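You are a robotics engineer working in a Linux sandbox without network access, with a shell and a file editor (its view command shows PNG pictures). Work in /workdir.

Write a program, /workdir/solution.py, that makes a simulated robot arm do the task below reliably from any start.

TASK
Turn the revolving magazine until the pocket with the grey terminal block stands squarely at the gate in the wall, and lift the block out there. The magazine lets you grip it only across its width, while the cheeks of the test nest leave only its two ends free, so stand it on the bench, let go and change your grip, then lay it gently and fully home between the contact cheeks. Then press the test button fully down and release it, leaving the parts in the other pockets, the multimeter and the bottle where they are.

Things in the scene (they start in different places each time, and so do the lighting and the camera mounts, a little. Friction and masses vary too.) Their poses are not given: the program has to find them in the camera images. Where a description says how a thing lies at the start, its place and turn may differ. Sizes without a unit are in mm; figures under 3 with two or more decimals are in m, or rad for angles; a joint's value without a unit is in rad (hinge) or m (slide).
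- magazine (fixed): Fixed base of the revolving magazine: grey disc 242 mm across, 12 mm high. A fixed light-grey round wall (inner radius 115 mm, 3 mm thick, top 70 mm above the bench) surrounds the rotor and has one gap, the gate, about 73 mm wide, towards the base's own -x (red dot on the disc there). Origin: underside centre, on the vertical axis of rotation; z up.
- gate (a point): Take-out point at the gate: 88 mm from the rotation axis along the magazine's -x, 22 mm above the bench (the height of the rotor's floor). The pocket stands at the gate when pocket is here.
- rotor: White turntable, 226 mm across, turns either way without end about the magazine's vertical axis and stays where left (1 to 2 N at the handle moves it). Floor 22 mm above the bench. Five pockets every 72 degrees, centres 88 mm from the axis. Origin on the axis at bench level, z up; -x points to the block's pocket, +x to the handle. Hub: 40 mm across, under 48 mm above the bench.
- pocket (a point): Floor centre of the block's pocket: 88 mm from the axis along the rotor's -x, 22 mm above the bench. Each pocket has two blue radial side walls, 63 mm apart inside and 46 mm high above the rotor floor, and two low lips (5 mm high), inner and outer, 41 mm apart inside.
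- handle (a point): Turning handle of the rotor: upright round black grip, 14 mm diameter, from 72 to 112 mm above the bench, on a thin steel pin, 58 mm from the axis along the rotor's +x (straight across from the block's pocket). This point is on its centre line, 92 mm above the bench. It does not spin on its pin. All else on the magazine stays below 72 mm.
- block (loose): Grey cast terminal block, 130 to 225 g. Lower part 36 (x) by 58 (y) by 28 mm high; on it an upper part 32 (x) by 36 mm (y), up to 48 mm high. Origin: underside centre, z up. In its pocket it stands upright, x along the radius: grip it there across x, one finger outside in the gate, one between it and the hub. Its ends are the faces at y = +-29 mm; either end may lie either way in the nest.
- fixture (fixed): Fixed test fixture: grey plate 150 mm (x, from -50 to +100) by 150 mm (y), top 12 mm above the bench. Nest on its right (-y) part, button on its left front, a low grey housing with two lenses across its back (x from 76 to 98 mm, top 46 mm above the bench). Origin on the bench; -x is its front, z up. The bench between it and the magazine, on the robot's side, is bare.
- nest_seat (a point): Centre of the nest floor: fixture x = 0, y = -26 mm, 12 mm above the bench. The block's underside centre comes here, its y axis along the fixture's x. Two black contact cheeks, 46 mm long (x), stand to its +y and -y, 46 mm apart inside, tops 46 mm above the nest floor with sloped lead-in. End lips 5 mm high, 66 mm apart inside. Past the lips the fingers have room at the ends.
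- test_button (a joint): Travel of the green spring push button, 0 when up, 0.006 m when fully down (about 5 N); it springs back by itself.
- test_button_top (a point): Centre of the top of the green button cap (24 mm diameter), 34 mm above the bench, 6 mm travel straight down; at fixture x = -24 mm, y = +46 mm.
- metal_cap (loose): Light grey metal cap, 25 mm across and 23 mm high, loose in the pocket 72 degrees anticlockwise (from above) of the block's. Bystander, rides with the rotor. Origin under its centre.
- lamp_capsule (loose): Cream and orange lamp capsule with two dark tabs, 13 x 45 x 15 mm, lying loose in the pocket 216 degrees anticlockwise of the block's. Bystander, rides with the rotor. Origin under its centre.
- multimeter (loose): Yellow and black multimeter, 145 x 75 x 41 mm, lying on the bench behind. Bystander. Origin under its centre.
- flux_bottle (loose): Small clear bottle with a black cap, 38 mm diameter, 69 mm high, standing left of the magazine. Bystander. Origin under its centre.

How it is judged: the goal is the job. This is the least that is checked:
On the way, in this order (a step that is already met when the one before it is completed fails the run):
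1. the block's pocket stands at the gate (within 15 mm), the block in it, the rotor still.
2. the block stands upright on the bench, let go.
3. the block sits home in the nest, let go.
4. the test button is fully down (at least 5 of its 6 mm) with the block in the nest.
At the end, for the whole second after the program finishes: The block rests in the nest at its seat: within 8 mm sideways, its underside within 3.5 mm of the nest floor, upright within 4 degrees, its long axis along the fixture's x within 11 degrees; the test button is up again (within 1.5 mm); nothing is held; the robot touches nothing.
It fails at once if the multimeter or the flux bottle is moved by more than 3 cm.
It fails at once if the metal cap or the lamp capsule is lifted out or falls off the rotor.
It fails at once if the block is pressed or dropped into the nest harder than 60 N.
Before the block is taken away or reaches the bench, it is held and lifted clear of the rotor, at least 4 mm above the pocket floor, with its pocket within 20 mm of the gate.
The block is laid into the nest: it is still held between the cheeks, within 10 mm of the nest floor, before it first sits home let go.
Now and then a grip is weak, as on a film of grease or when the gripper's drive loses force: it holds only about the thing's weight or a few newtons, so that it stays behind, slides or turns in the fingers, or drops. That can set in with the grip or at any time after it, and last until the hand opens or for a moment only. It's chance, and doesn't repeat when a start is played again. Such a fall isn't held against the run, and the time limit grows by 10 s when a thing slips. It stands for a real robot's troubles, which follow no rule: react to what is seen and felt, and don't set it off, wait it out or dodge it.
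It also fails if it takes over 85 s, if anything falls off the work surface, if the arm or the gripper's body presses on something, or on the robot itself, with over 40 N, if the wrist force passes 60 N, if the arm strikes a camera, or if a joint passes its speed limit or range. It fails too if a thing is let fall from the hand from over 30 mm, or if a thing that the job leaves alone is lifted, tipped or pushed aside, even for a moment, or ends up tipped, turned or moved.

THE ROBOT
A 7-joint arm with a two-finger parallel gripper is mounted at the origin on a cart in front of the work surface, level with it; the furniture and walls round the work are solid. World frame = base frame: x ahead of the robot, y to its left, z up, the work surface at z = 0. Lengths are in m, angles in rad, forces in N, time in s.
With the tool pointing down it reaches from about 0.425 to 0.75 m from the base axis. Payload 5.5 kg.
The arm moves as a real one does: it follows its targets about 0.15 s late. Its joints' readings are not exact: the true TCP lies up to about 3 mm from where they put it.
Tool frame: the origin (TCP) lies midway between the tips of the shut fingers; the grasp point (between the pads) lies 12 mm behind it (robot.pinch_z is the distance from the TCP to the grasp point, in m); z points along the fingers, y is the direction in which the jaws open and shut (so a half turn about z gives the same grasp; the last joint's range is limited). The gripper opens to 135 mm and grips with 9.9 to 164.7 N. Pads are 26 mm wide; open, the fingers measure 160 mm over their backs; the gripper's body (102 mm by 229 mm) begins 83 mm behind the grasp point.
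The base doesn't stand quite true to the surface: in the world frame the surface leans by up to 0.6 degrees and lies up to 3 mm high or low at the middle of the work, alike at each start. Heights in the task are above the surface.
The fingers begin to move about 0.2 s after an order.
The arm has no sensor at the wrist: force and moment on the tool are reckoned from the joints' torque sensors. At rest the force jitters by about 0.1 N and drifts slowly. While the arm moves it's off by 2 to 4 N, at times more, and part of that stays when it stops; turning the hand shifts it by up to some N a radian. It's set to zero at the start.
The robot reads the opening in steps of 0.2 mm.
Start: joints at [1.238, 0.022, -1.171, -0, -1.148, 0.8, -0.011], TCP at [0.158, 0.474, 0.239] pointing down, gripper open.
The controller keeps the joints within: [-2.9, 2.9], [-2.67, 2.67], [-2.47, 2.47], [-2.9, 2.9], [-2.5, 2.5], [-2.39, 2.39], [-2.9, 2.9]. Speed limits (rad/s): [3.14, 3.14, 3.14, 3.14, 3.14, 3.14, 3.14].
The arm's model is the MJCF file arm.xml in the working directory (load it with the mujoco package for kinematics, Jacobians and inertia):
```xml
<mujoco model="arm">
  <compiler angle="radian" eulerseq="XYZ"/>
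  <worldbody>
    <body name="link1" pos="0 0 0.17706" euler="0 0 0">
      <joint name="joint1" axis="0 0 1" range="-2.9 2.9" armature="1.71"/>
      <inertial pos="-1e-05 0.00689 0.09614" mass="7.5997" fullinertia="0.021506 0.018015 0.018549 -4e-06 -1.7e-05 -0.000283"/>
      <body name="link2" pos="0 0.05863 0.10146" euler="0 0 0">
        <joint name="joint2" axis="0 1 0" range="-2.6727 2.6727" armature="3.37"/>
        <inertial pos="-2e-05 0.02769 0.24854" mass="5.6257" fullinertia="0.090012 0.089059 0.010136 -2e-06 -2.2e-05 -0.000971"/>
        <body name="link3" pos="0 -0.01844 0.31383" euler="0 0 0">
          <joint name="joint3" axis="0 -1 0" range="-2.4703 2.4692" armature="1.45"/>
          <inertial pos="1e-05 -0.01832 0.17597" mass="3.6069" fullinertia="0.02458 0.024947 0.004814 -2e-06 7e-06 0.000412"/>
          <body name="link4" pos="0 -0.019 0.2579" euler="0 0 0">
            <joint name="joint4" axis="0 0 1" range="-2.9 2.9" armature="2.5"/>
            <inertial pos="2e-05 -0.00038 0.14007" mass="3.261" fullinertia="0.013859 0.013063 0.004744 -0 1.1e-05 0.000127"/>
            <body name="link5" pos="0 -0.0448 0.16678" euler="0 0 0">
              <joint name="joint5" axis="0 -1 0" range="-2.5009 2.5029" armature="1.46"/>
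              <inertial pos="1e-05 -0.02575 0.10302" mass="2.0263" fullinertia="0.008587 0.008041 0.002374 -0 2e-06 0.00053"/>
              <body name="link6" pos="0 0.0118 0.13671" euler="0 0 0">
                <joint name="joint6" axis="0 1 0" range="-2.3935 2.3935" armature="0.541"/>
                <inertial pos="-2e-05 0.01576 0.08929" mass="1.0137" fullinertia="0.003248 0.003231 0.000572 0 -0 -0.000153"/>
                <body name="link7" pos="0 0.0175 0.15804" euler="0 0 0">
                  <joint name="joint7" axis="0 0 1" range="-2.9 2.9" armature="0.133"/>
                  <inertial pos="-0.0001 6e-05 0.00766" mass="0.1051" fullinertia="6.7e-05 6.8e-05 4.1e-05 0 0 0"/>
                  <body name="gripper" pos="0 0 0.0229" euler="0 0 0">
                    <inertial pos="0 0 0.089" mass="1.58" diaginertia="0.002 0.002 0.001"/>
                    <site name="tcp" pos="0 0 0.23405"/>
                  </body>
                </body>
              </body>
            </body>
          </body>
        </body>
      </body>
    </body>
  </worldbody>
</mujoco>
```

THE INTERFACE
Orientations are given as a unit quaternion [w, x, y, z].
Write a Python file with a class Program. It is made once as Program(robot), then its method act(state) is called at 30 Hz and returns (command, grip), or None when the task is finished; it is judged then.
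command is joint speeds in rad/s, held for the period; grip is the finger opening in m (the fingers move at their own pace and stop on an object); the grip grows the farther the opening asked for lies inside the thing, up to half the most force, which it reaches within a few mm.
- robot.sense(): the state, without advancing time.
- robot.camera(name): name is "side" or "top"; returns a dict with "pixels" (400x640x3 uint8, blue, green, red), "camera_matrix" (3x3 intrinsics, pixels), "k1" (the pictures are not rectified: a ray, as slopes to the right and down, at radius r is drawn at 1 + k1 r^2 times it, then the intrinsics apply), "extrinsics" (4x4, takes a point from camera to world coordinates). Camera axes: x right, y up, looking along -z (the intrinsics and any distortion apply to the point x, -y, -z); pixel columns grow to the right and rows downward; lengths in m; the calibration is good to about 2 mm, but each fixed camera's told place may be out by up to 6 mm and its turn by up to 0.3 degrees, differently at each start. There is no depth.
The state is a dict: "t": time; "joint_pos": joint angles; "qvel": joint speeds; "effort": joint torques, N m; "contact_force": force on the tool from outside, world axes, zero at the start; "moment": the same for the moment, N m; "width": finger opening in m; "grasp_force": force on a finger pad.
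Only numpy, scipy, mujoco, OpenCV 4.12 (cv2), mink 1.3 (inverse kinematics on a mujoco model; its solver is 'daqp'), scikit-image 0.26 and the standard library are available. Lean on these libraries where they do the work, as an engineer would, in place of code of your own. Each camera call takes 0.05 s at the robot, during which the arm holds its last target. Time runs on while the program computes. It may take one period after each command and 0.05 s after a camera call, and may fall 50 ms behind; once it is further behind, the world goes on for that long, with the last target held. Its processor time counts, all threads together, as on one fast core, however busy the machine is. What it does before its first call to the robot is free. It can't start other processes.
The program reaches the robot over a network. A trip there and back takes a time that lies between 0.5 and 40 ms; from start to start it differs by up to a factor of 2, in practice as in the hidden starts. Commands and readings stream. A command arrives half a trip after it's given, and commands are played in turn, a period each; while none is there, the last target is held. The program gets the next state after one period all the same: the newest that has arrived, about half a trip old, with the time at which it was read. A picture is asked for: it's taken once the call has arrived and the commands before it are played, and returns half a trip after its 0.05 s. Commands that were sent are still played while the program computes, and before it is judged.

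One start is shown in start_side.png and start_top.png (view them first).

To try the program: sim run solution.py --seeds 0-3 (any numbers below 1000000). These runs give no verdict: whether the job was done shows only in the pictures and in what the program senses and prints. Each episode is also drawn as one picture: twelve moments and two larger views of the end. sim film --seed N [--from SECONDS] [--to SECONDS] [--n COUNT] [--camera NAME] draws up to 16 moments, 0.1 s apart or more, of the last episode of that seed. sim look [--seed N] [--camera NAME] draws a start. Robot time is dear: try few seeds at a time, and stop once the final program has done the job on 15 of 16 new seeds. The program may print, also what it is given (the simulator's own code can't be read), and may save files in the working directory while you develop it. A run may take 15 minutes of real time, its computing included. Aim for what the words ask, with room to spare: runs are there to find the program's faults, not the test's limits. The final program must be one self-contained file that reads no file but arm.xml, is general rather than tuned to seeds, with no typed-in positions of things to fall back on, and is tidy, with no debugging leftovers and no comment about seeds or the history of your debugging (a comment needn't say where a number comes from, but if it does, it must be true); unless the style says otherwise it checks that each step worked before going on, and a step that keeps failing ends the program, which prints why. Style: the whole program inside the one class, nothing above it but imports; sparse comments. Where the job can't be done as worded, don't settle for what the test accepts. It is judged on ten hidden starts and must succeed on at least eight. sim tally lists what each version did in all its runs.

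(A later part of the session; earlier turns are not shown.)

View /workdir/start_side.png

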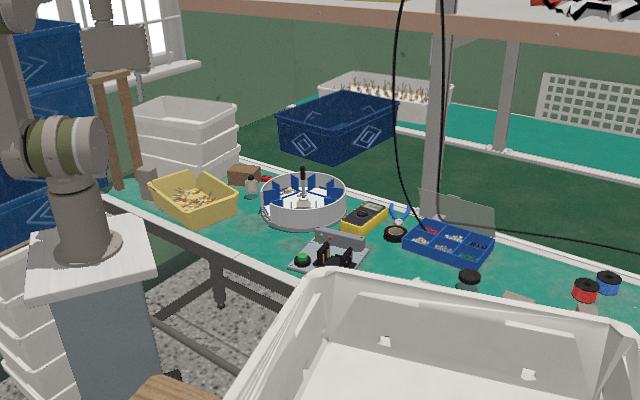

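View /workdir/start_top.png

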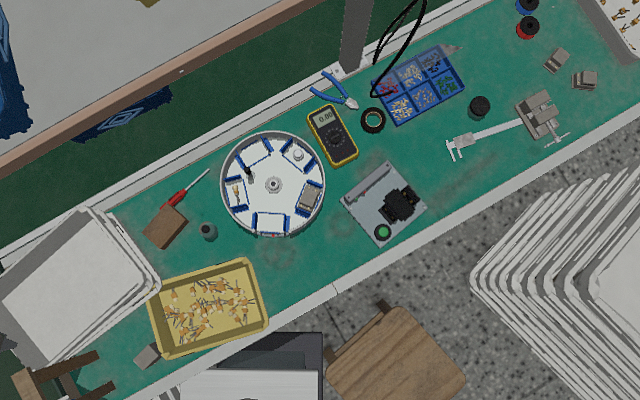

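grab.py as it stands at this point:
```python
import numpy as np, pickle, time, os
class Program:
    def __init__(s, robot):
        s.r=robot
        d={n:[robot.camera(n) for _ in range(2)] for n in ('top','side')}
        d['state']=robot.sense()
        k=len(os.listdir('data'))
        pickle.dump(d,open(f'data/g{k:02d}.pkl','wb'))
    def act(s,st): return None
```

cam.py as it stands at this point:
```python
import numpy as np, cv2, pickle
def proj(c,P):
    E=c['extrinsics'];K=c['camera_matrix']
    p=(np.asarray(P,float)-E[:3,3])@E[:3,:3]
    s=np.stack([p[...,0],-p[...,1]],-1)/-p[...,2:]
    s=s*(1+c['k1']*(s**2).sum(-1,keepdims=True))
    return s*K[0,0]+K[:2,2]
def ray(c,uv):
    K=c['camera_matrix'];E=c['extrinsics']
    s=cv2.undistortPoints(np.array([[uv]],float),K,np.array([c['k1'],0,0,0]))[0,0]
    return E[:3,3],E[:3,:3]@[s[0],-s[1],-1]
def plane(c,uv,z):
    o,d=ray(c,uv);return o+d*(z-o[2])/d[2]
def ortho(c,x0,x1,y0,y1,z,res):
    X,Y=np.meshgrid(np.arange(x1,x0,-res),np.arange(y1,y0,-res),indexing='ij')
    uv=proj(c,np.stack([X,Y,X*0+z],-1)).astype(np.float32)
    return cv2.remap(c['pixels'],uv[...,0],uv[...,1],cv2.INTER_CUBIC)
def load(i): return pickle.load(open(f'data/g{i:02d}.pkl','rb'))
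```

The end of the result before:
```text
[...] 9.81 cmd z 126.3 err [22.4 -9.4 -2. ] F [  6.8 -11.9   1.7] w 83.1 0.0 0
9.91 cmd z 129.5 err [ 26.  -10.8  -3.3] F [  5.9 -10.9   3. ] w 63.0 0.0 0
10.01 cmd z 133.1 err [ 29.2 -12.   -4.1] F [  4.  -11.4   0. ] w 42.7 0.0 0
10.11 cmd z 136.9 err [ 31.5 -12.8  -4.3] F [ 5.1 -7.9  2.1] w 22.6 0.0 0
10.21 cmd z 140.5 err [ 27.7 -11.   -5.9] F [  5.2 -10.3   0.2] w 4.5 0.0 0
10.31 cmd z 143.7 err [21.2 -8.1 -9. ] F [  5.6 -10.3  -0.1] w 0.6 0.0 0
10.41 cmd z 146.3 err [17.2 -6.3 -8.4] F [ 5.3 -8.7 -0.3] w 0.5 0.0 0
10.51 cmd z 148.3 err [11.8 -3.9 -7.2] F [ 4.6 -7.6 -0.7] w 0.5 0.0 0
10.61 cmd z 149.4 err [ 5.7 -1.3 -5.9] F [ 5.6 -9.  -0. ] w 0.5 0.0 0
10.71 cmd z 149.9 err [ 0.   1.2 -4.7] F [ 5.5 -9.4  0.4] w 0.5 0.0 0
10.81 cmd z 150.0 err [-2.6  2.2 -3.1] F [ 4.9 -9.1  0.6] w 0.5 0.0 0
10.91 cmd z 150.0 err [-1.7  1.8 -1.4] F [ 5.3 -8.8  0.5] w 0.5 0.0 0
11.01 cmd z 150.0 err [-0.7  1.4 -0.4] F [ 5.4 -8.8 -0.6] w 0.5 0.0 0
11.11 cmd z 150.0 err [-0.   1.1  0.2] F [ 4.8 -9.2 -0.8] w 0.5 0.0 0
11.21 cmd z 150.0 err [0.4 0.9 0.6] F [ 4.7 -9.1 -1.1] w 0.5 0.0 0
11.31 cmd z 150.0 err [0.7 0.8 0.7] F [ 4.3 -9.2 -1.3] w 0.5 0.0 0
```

```bash
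cd /workdir; sim run grab.py --seeds 14-29 | grep -c ran; cat > vis.py <<'E'
import cv2
import numpy as np
from scipy.ndimage import map_coordinates
from scipy.optimize import least_squares


class V:
    # ---- geometry

    @staticmethod
    def wrap(angle, period=2 * np.pi):
        return (angle + period / 2) % period - period / 2

    @staticmethod
    def unit(angle):
        return np.stack([np.cos(angle), np.sin(angle)], -1)

    @staticmethod
    def place(pose, points):
        """Points of an object's frame in the world, for its pose (x, y, yaw)."""
        c, s = np.cos(pose[2]), np.sin(pose[2])
        return np.asarray(points) @ [[c, s, 0], [-s, c, 0], [0, 0, 1]] + [pose[0], pose[1], 0]

    @staticmethod
    def lattice(xs, ys, zs):
        """All combinations of the coordinates, given in mm, as points in m."""
        return np.stack(np.meshgrid(xs, ys, zs, indexing="ij"), -1).reshape(-1, 3) / 1000

    def ring(self, radius, z, count=72):
        angles = np.arange(count) * 2 * np.pi / count
        return np.c_[radius * self.unit(angles), np.full(count, z)]

    # ---- vision

    def set_picture(self, picture):
        self.picture = picture
        b, g, r = cv2.split(picture["pixels"].astype(np.float32))
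        self.light = (b + g + r) / 3
        self.green = g - r
        self.mat = (g - r) / (g + 10)
        self.blue = (b - (g + r) / 2) / (self.light + 20) * (b > g)
        self.red = r - np.maximum(g, b)
        self.lime = g - np.maximum(r, b)
        self.warm = (r - b) / (self.light + 20)

    def project(self, points):
        pose, k = self.picture["extrinsics"], self.picture["camera_matrix"]
        p = (points - pose[:3, 3]) @ pose[:3, :3]
        slope = p[..., :2] * [-1, 1] / p[..., 2:]
        slope *= 1 + self.picture["k1"] * (slope ** 2).sum(-1, keepdims=True)
        return slope * [k[0, 0], k[1, 1]] + k[:2, 2]

    @staticmethod
    def pick(image, pixels):
        return map_coordinates(image, [pixels[..., 1], pixels[..., 0]], order=1, mode="nearest")

    def sample(self, image, points):
        return self.pick(image, self.project(points))

    def plan_view(self, image, z):
        """The image resampled on the grid of the workspace at height z."""
        pixels = self.project(np.dstack([self.grid, np.full(self.grid.shape[:2], z)]))
        return cv2.remap(image, pixels.astype(np.float32), None, cv2.INTER_LINEAR)

    def annulus_mean(self, view, inner, outer):
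        n = int(outer / self.CELL)
        radius = np.hypot(*np.mgrid[-n:n + 1, -n:n + 1]) * self.CELL
        kernel = ((radius >= inner) & (radius <= outer)).astype(np.float32)
        return cv2.filter2D(view, -1, kernel / kernel.sum())

    def peak(self, view):
        return self.grid[np.unravel_index(view.argmax(), view.shape)]

    def outline(self, pose, parts):
        """Points on the silhouette of convex parts, and its outward normals in the picture."""
        hulls, points, normals = [], [], []
        for part in parts:
            pixels = self.project(self.place(pose, part)).astype(np.float32)
            order = cv2.convexHull(pixels, returnPoints=False)[:, 0]
            hulls.append(pixels[order])
            for i, j in zip(order, np.roll(order, -1)):
                edge = pixels[j] - pixels[i]
                length = np.hypot(*edge)
                count = int(length / 1.5)
                for share in (np.arange(count) + 0.5) / max(count, 1):
                    points.append(part[i] + share * (part[j] - part[i]))
                    normals.append([edge[1] / length, -edge[0] / length])
        points, normals = np.array(points), np.array(normals)
        outside = self.project(self.place(pose, points)) + 0.2 * normals
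        keep = [all(cv2.pointPolygonTest(h, tuple(p), False) < 0 for h in hulls) for p in outside]
        return points[keep], normals[keep]

    def fit_outline(self, pose, parts, image, reach=3.5):
        """Fit a silhouette to edges where the image rises outwards; also the share that agrees."""
        steps = np.arange(-reach, reach + 0.01, 0.125)
        image = cv2.GaussianBlur(image, (0, 0), 0.6)
        for _ in range(3):
            points, normals = self.outline(pose, parts)
            start = self.project(self.place(pose, points))
            line = start[:, None] + steps[:, None] * normals[:, None]
            rise = (self.pick(image, line + 0.7 * normals[:, None])
                    - self.pick(image, line - 0.7 * normals[:, None]))
            found = start + steps[rise.argmax(1), None] * normals
            strong = rise.max(1) > 0.3 * np.percentile(rise.max(1), 75)

            def gaps(x):
                return ((self.project(self.place(x, points)) - found) * normals).sum(1)

            fit = least_squares(lambda x: (gaps(x) + x[3]) * strong, np.r_[pose, 0], loss="soft_l1",
                                f_scale=0.3, x_scale=[0.002, 0.002, 0.03, 1], max_nfev=12)
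            pose = fit.x[:3]
        self.dbg=(fit.x[3],found)
        return pose, np.mean(strong & (np.abs(gaps(pose)) < 1))

    def find_magazine(self):
        mat = self.plan_view(np.clip(self.mat, 0, 0.4), 0.05)
        blue = self.plan_view(np.clip(self.blue, 0, 0.6), 0.05)
        score = (self.annulus_mean(mat, 0.122, 0.134) - self.annulus_mean(mat, 0.104, 0.116)
                 - self.annulus_mean(mat, 0, 0.06))
        score *= self.annulus_mean(blue - mat, 0.07, 0.11) > -0.05
        drum = np.r_[self.ring(0.118, 0.07), self.ring(0.121, 0.012), self.ring(0.121, 0)]
        pose, agree = self.fit_outline(np.r_[self.peak(score), 0], [drum], self.green)
        rim = np.stack([self.ring(r, 0.012, 1440) for r in np.arange(0.113, 0.1215, 0.001)])
        red = self.sample(self.red, rim + [*pose[:2], 0])
        best = red.max(0).argmax()
        near = np.arange(best - 20, best + 21)
        weight = np.clip(red[:, near % 1440] - 0.3 * red.max(), 0, None).sum(0)
        pose[2] = self.wrap(np.average(near, weights=weight) * np.pi / 720 + np.pi)
        return pose, agree, red.max()

    def find_rotor(self, magazine):
        """Yaw of the rotor: the blue walls give it but for fifths of a turn, the handle the rest."""
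        fifths = np.arange(5) * 2 * np.pi / 5
        walls = self.lattice(np.arange(-104, -70, 4), [-33, 33], np.arange(27, 68, 9))
        walls = np.concatenate([self.place([0, 0, a], walls) for a in fifths])
        angles = np.radians(np.arange(0, 72, 0.25))
        blue = cv2.GaussianBlur(np.clip(self.blue, 0, 0.8), (0, 0), 0.8)
        score = self.sample(blue, np.stack([self.place([*magazine[:2], a], walls) for a in angles])).mean(1)
        weight = np.clip(score - 0.8 * score.max(), 0, None)
        angles = np.angle(weight @ np.exp(5j * angles)) / 5 + fifths
        handle = self.lattice([55, 58, 61], [-3, 0, 3], [95, 110])
        light = np.array([self.sample(self.light, self.place([*magazine[:2], a], handle)).mean() for a in angles])
        return angles[light.argmin()], score.max(), np.sort(light)[:2]

    def find_fixture(self):
        lime, light = self.plan_view(self.lime, 0.034), self.plan_view(self.light, 0.03)
        score = (self.annulus_mean(lime, 0, 0.01) - 2 * np.abs(self.annulus_mean(lime, 0.014, 0.018))
                 - 0.3 * self.annulus_mean(light, 0.014, 0.018))
        button = self.peak(score)
        plate = self.lattice(np.arange(-45, 96, 10), np.arange(-70, 71, 10), [12])
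        nest = self.lattice([-20, 0, 20], [-46, -26, -6], [12])
        poses = [np.r_[button - self.place([0, 0, a], self.BUTTON)[:2], a]
                 for a in np.radians(np.arange(-180, 180, 1.5))]
        mat = np.clip(self.mat, 0, 0.4)
        pose = min(poses, key=lambda p: self.sample(mat, self.place(p, plate)).mean()
                   + self.sample(self.light, self.place(p, nest)).mean() / 255)
        parts = [self.lattice([-50, 100], [-75, 75], [0, 12]), self.lattice([76, 98], [-68, 68], [12, 46])]
        pose, agree = self.fit_outline(pose, parts, self.green)
        return pose, agree, (self.place([*pose], self.BUTTON)[:2]-button)

    CELL = 0.002
    BUTTON = np.array([-0.024, 0.046, 0.034])
    def __init__(self):
        self.grid = np.stack(np.meshgrid(np.arange(0.25, 0.85, self.CELL), np.arange(-0.6, 0.3, self.CELL), indexing="ij"), -1)
E
cat > tv.py <<'E'
from vis import *; from cam import load; import time
np.set_printoptions(precision=3,suppress=True,linewidth=200)
v=V();ims=[]
for i in range(30):
    d=load(i);res=[]
    for k in range(2):
        t=time.process_time();v.set_picture(d['top'][k]);m=v.find_magazine();dm=v.dbg;r=v.find_rotor(m[0]);f=v.find_fixture();df=v.dbg;t=time.process_time()-t
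        res.append(np.r_[m[0],r[0],f[0]])
    print(i,'mag',m[0][:2],'%.0f ag %.2f g%.2f red %.0f'%(np.degrees(m[0][2]),m[1],dm[0],m[2]),'rot %.0f %.2f'%(np.degrees(v.wrap(r[0]-m[0][2])),r[1]),r[2].round(),'fix',f[0][:2],'%.0f ag %.2f g%.2f'%(np.degrees(f[0][2]),f[1],df[0]),(f[2]*1e3).round(1),'rep',((res[0]-res[1])*1e3).round(1),'%.2f'%t)
    S=4;im=cv2.resize(v.picture['pixels'],None,fx=S,fy=S,interpolation=cv2.INTER_CUBIC)
    def dots(P,c):
        for p in v.project(P): cv2.circle(im,tuple(((p+.5)*S-.5).round().astype(int)),1,c,-1)
    dots(v.place(m[0],v.ring(.1165,.07)),(0,0,255));dots(v.place(m[0],v.lattice([-117,-112],[-36.5,0,36.5],[12,70])),(255,0,255))
    for a in range(5): dots(v.place([*m[0][:2],r[0]+a*2*np.pi/5],v.lattice([-108,-88,-68],[-33,33],[22,68])),(0,255,255))
    dots(v.place([*m[0][:2],r[0]],v.ring(.007,.112,12)+[.058,0,0]),(0,255,0))
    dots(v.place(f[0],v.ring(.012,.034,16)+[-.024,.046,0]),(0,0,255));dots(v.place(f[0],v.lattice([-23,0,23],[-49,-3],[12,58])),(0,255,255))
    dots(v.place(f[0],v.lattice([-50,25,100],[-75,0,75],[12])),(0,0,255));dots(v.place(f[0],v.lattice([76,98],[-68,68],[46])),(255,0,255))
    ims.append(im[120*S:280*S,200*S:460*S])
cv2.imwrite('pics/a.png',np.vstack([np.hstack([ims[i] for i in r]) for r in ((0,2),(6,11),(1,3))]))
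cv2.imwrite('pics/b.png',cv2.resize(np.vstack([np.hstack(ims[i:i+4]) for i in range(14,30,4)]),None,fx=.45,fy=.45,interpolation=cv2.INTER_AREA))
E
python tv.py
```

View /workdir/pics/a.png

View /workdir/pics/b.png

```text
16
0 mag [ 0.552 -0.057] -5 ag 0.99 g0.29 red 146 rot -114 0.64 [ 30. 166.] fix [ 0.516 -0.354] 33 ag 0.92 g-0.18 [ 2.7 -1.2] rep [ 0.   0.   0.4 -0.1 -0.  -0.  -0. ] 0.16
1 mag [ 0.554 -0.025] 11 ag 1.00 g0.12 red 156 rot 41 0.64 [ 30. 159.] fix [ 0.57  -0.379] 22 ag 0.83 g-0.27 [ 0.9 -1.3] rep [ 0.  -0.   0.1  0.1 -0.  -0.   0.4] 0.17
2 mag [ 0.557 -0.074] -2 ag 0.94 g0.23 red 137 rot 50 0.62 [ 31. 184.] fix [ 0.524 -0.347] 37 ag 0.93 g0.09 [1.1 1. ] rep [-0.1  0.   0.  -0.  -0.  -0.   0.2] 0.17
3 mag [ 0.519 -0.119] 14 ag 0.98 g0.26 red 138 rot 81 0.58 [ 53. 191.] fix [ 0.533 -0.37 ] 25 ag 0.97 g-0.11 [ 1.6 -2.3] rep [-0.   0.   0.1 -0.1  0.  -0.   0.5] 0.18
4 mag [ 0.59  -0.046] 4 ag 0.86 g0.02 red 139 rot 47 0.64 [ 41. 153.] fix [ 0.554 -0.374] 19 ag 0.93 g-0.33 [2.7 0. ] rep [-0.   0.   0.   0.  -0.  -0.   0.4] 0.16
5 mag [ 0.592 -0.061] -3 ag 0.83 g-0.02 red 141 rot 85 0.65 [ 36. 178.] fix [ 0.497 -0.321] 20 ag 0.97 g-0.27 [ 0.4 -2.1] rep [ 0.  -0.  -0.5  0.  -0.   0.  -0.4] 0.18
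6 mag [ 0.501 -0.13 ] 7 ag 0.97 g0.30 red 109 rot 130 0.48 [ 54. 158.] fix [ 0.562 -0.363] 30 ag 0.95 g-0.08 [ 1.8 -3. ] rep [ 0.  -0.   0.   0.1 -0.  -0.  -0.3] 0.21
7 mag [ 0.558 -0.054] 2 ag 1.00 g0.22 red 130 rot -87 0.64 [ 40. 164.] fix [ 0.55  -0.396] 18 ag 0.91 g-0.24 [2.5 0.2] rep [ 0.  -0.  -0.3 -0.   0.  -0.  -0.1] 0.19
8 mag [ 0.557 -0.079] 27 ag 0.88 g0.12 red 141 rot -144 0.61 [ 41. 173.] fix [ 0.56  -0.378] 19 ag 0.92 g-0.17 [ 0.9 -2.4] rep [ 0.  -0.  -0.4 -0.1  0.  -0.   0.1] 0.20
9 mag [ 0.567 -0.037] 21 ag 0.99 g0.29 red 135 rot 143 0.61 [ 50. 165.] fix [ 0.533 -0.335] 24 ag 0.94 g-0.18 [-2.1  1.3] rep [-0.  -0.  -0.1 -0.1 -0.   0.  -0.4] 0.20
10 mag [ 0.564 -0.079] 3 ag 1.00 g0.10 red 125 rot -100 0.50 [ 59. 189.] fix [ 0.551 -0.349] 36 ag 0.90 g-0.19 [2.6 0.4] rep [ 0.  -0.  -0.1 -0.  -0.1 -0.1 -0.1] 0.17
11 mag [ 0.536 -0.068] -4 ag 0.94 g0.14 red 100 rot 72 0.66 [ 25. 135.] fix [ 0.509 -0.358] 30 ag 0.99 g-0.23 [-0.4 -3.4] rep [-0.  -0.   0.3 -0.   0.   0.   0.3] 0.16
12 mag [ 0.551 -0.045] 0 ag 1.00 g0.13 red 143 rot 68 0.63 [ 38. 179.] fix [ 0.566 -0.389] 40 ag 0.91 g-0.17 [ 2.1 -1.3] rep [ 0.  -0.  -0.4  0.1  0.  -0.   0.5] 0.17
13 mag [ 0.504 -0.139] 3 ag 0.99 g0.31 red 123 rot 35 0.49 [ 62. 189.] fix [ 0.552 -0.375] 31 ag 0.98 g-0.04 [ 1.4 -2.1] rep [ 0.   0.   0.5  0.1 -0.  -0.  -0.4] 0.17
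14 mag [ 0.59  -0.059] 24 ag 0.93 g0.24 red 164 rot -117 0.65 [ 37. 171.] fix [ 0.538 -0.356] 28 ag 0.86 g-0.15 [-0.9 -3.1] rep [ 0.  -0.  -0.1  0.1  0.   0.   0.7] 0.17
15 mag [ 0.558 -0.045] 4 ag 0.92 g0.21 red 124 rot -168 0.40 [ 50. 155.] fix [ 0.53  -0.359] 23 ag 0.92 g-0.22 [-0.  -0.3] rep [-0.1 -0.1 -0.6 -0.   0.  -0.  -0.1] 0.16
16 mag [ 0.547 -0.049] -4 ag 0.99 g0.18 red 116 rot 135 0.45 [ 69. 167.] fix [ 0.566 -0.383] 42 ag 0.88 g-0.09 [ 1.8 -0.9] rep [-0.   0.   0.1 -0.   0.  -0.   0.7] 0.23
17 mag [ 0.553 -0.059] 6 ag 1.00 g0.19 red 152 rot -77 0.64 [ 37. 168.] fix [ 0.525 -0.386] 28 ag 0.95 g-0.19 [ 0.5 -3.1] rep [-0.  -0.  -0.1  0.   0.   0.  -0.5] 0.23
18 mag [ 0.483 -0.153] 18 ag 1.00 g0.00 red 135 rot -126 0.63 [ 34. 181.] fix [ 0.564 -0.385] 26 ag 0.83 g-0.39 [-1.8 -2. ] rep [ 0.   0.1  0.2 -0.1 -0.   0.  -0. ] 0.23
19 mag [ 0.575 -0.032] -3 ag 1.00 g0.02 red 117 rot -169 0.46 [ 53. 162.] fix [ 0.558 -0.376] 29 ag 0.91 g-0.26 [ 1.1 -1.5] rep [ 0.   0.   0.5  0.2 -0.   0.  -1.3] 0.19
20 mag [ 0.563 -0.07 ] 13 ag 0.94 g0.36 red 134 rot -39 0.64 [ 23. 171.] fix [ 0.526 -0.372] 21 ag 0.81 g0.00 [-0.6  0.8] rep [-0.  -0.   0.2 -0.1 -0.   0.1 -0.2] 0.21
21 mag [ 0.595 -0.05 ] -2 ag 0.90 g0.39 red 125 rot 67 0.40 [ 62. 169.] fix [ 0.578 -0.376] 17 ag 0.84 g-0.02 [ 1.9 -1.5] rep [ 0.  -0.1 -0.5  0.  -0.1 -0.  -1.5] 0.17
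22 mag [ 0.577 -0.08 ] 11 ag 0.92 g0.14 red 95 rot 71 0.65 [ 23. 120.] fix [ 0.536 -0.356] 26 ag 0.92 g-0.16 [-1.1  1.1] rep [ 0.   0.   0.9 -0.4 -0.   0.1 -0.6] 0.20
23 mag [ 0.568 -0.081] 17 ag 0.97 g0.26 red 141 rot -82 0.63 [ 44. 180.] fix [ 0.558 -0.345] 30 ag 0.94 g-0.09 [-0.4 -2.9] rep [-0.  -0.  -0.4  0.2 -0.  -0.   0.1] 0.20
24 mag [ 0.561 -0.042] 2 ag 0.99 g0.15 red 132 rot 111 0.57 [ 41. 148.] fix [ 0.539 -0.372] 24 ag 0.95 g-0.26 [ 0.8 -1. ] rep [ 0.1  0.   0.1  0.2  0.1  0.1 -1.4] 0.22
25 mag [ 0.581 -0.04 ] 0 ag 0.86 g0.03 red 79 rot 179 0.47 [ 47. 118.] fix [ 0.553 -0.407] 25 ag 0.85 g-0.19 [0.1 0.1] rep [-0.   0.  -0.3  0.  -0.   0.1 -1.2] 0.23
26 mag [ 0.579 -0.037] 1 ag 0.83 g0.19 red 141 rot 65 0.53 [ 50. 155.] fix [ 0.552 -0.388] 30 ag 0.89 g-0.20 [ 1.6 -2.5] rep [-0.   0.   0.2 -0.1  0.  -0.   0.6] 0.17
27 mag [ 0.577 -0.056] 6 ag 0.98 g0.19 red 153 rot 92 0.64 [ 25. 165.] fix [ 0.563 -0.346] 26 ag 0.97 g-0.08 [ 2.6 -1.1] rep [ 0.  -0.  -0.3  0.  -0.   0.  -0.1] 0.23
28 mag [ 0.554 -0.052] -4 ag 0.99 g0.21 red 132 rot -49 0.64 [ 40. 169.] fix [ 0.553 -0.369] 33 ag 0.91 g-0.13 [ 1.9 -2. ] rep [ 0.   0.   0.4 -0.2  0.   0.   0.3] 0.22
29 mag [ 0.553 -0.051] 4 ag 0.99 g-0.06 red 163 rot 145 0.64 [ 28. 186.] fix [ 0.565 -0.394] 25 ag 0.88 g-0.36 [-2.1 -1.9] rep [-0.   0.   0.2  0.  -0.   0.  -0.3] 0.26
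```

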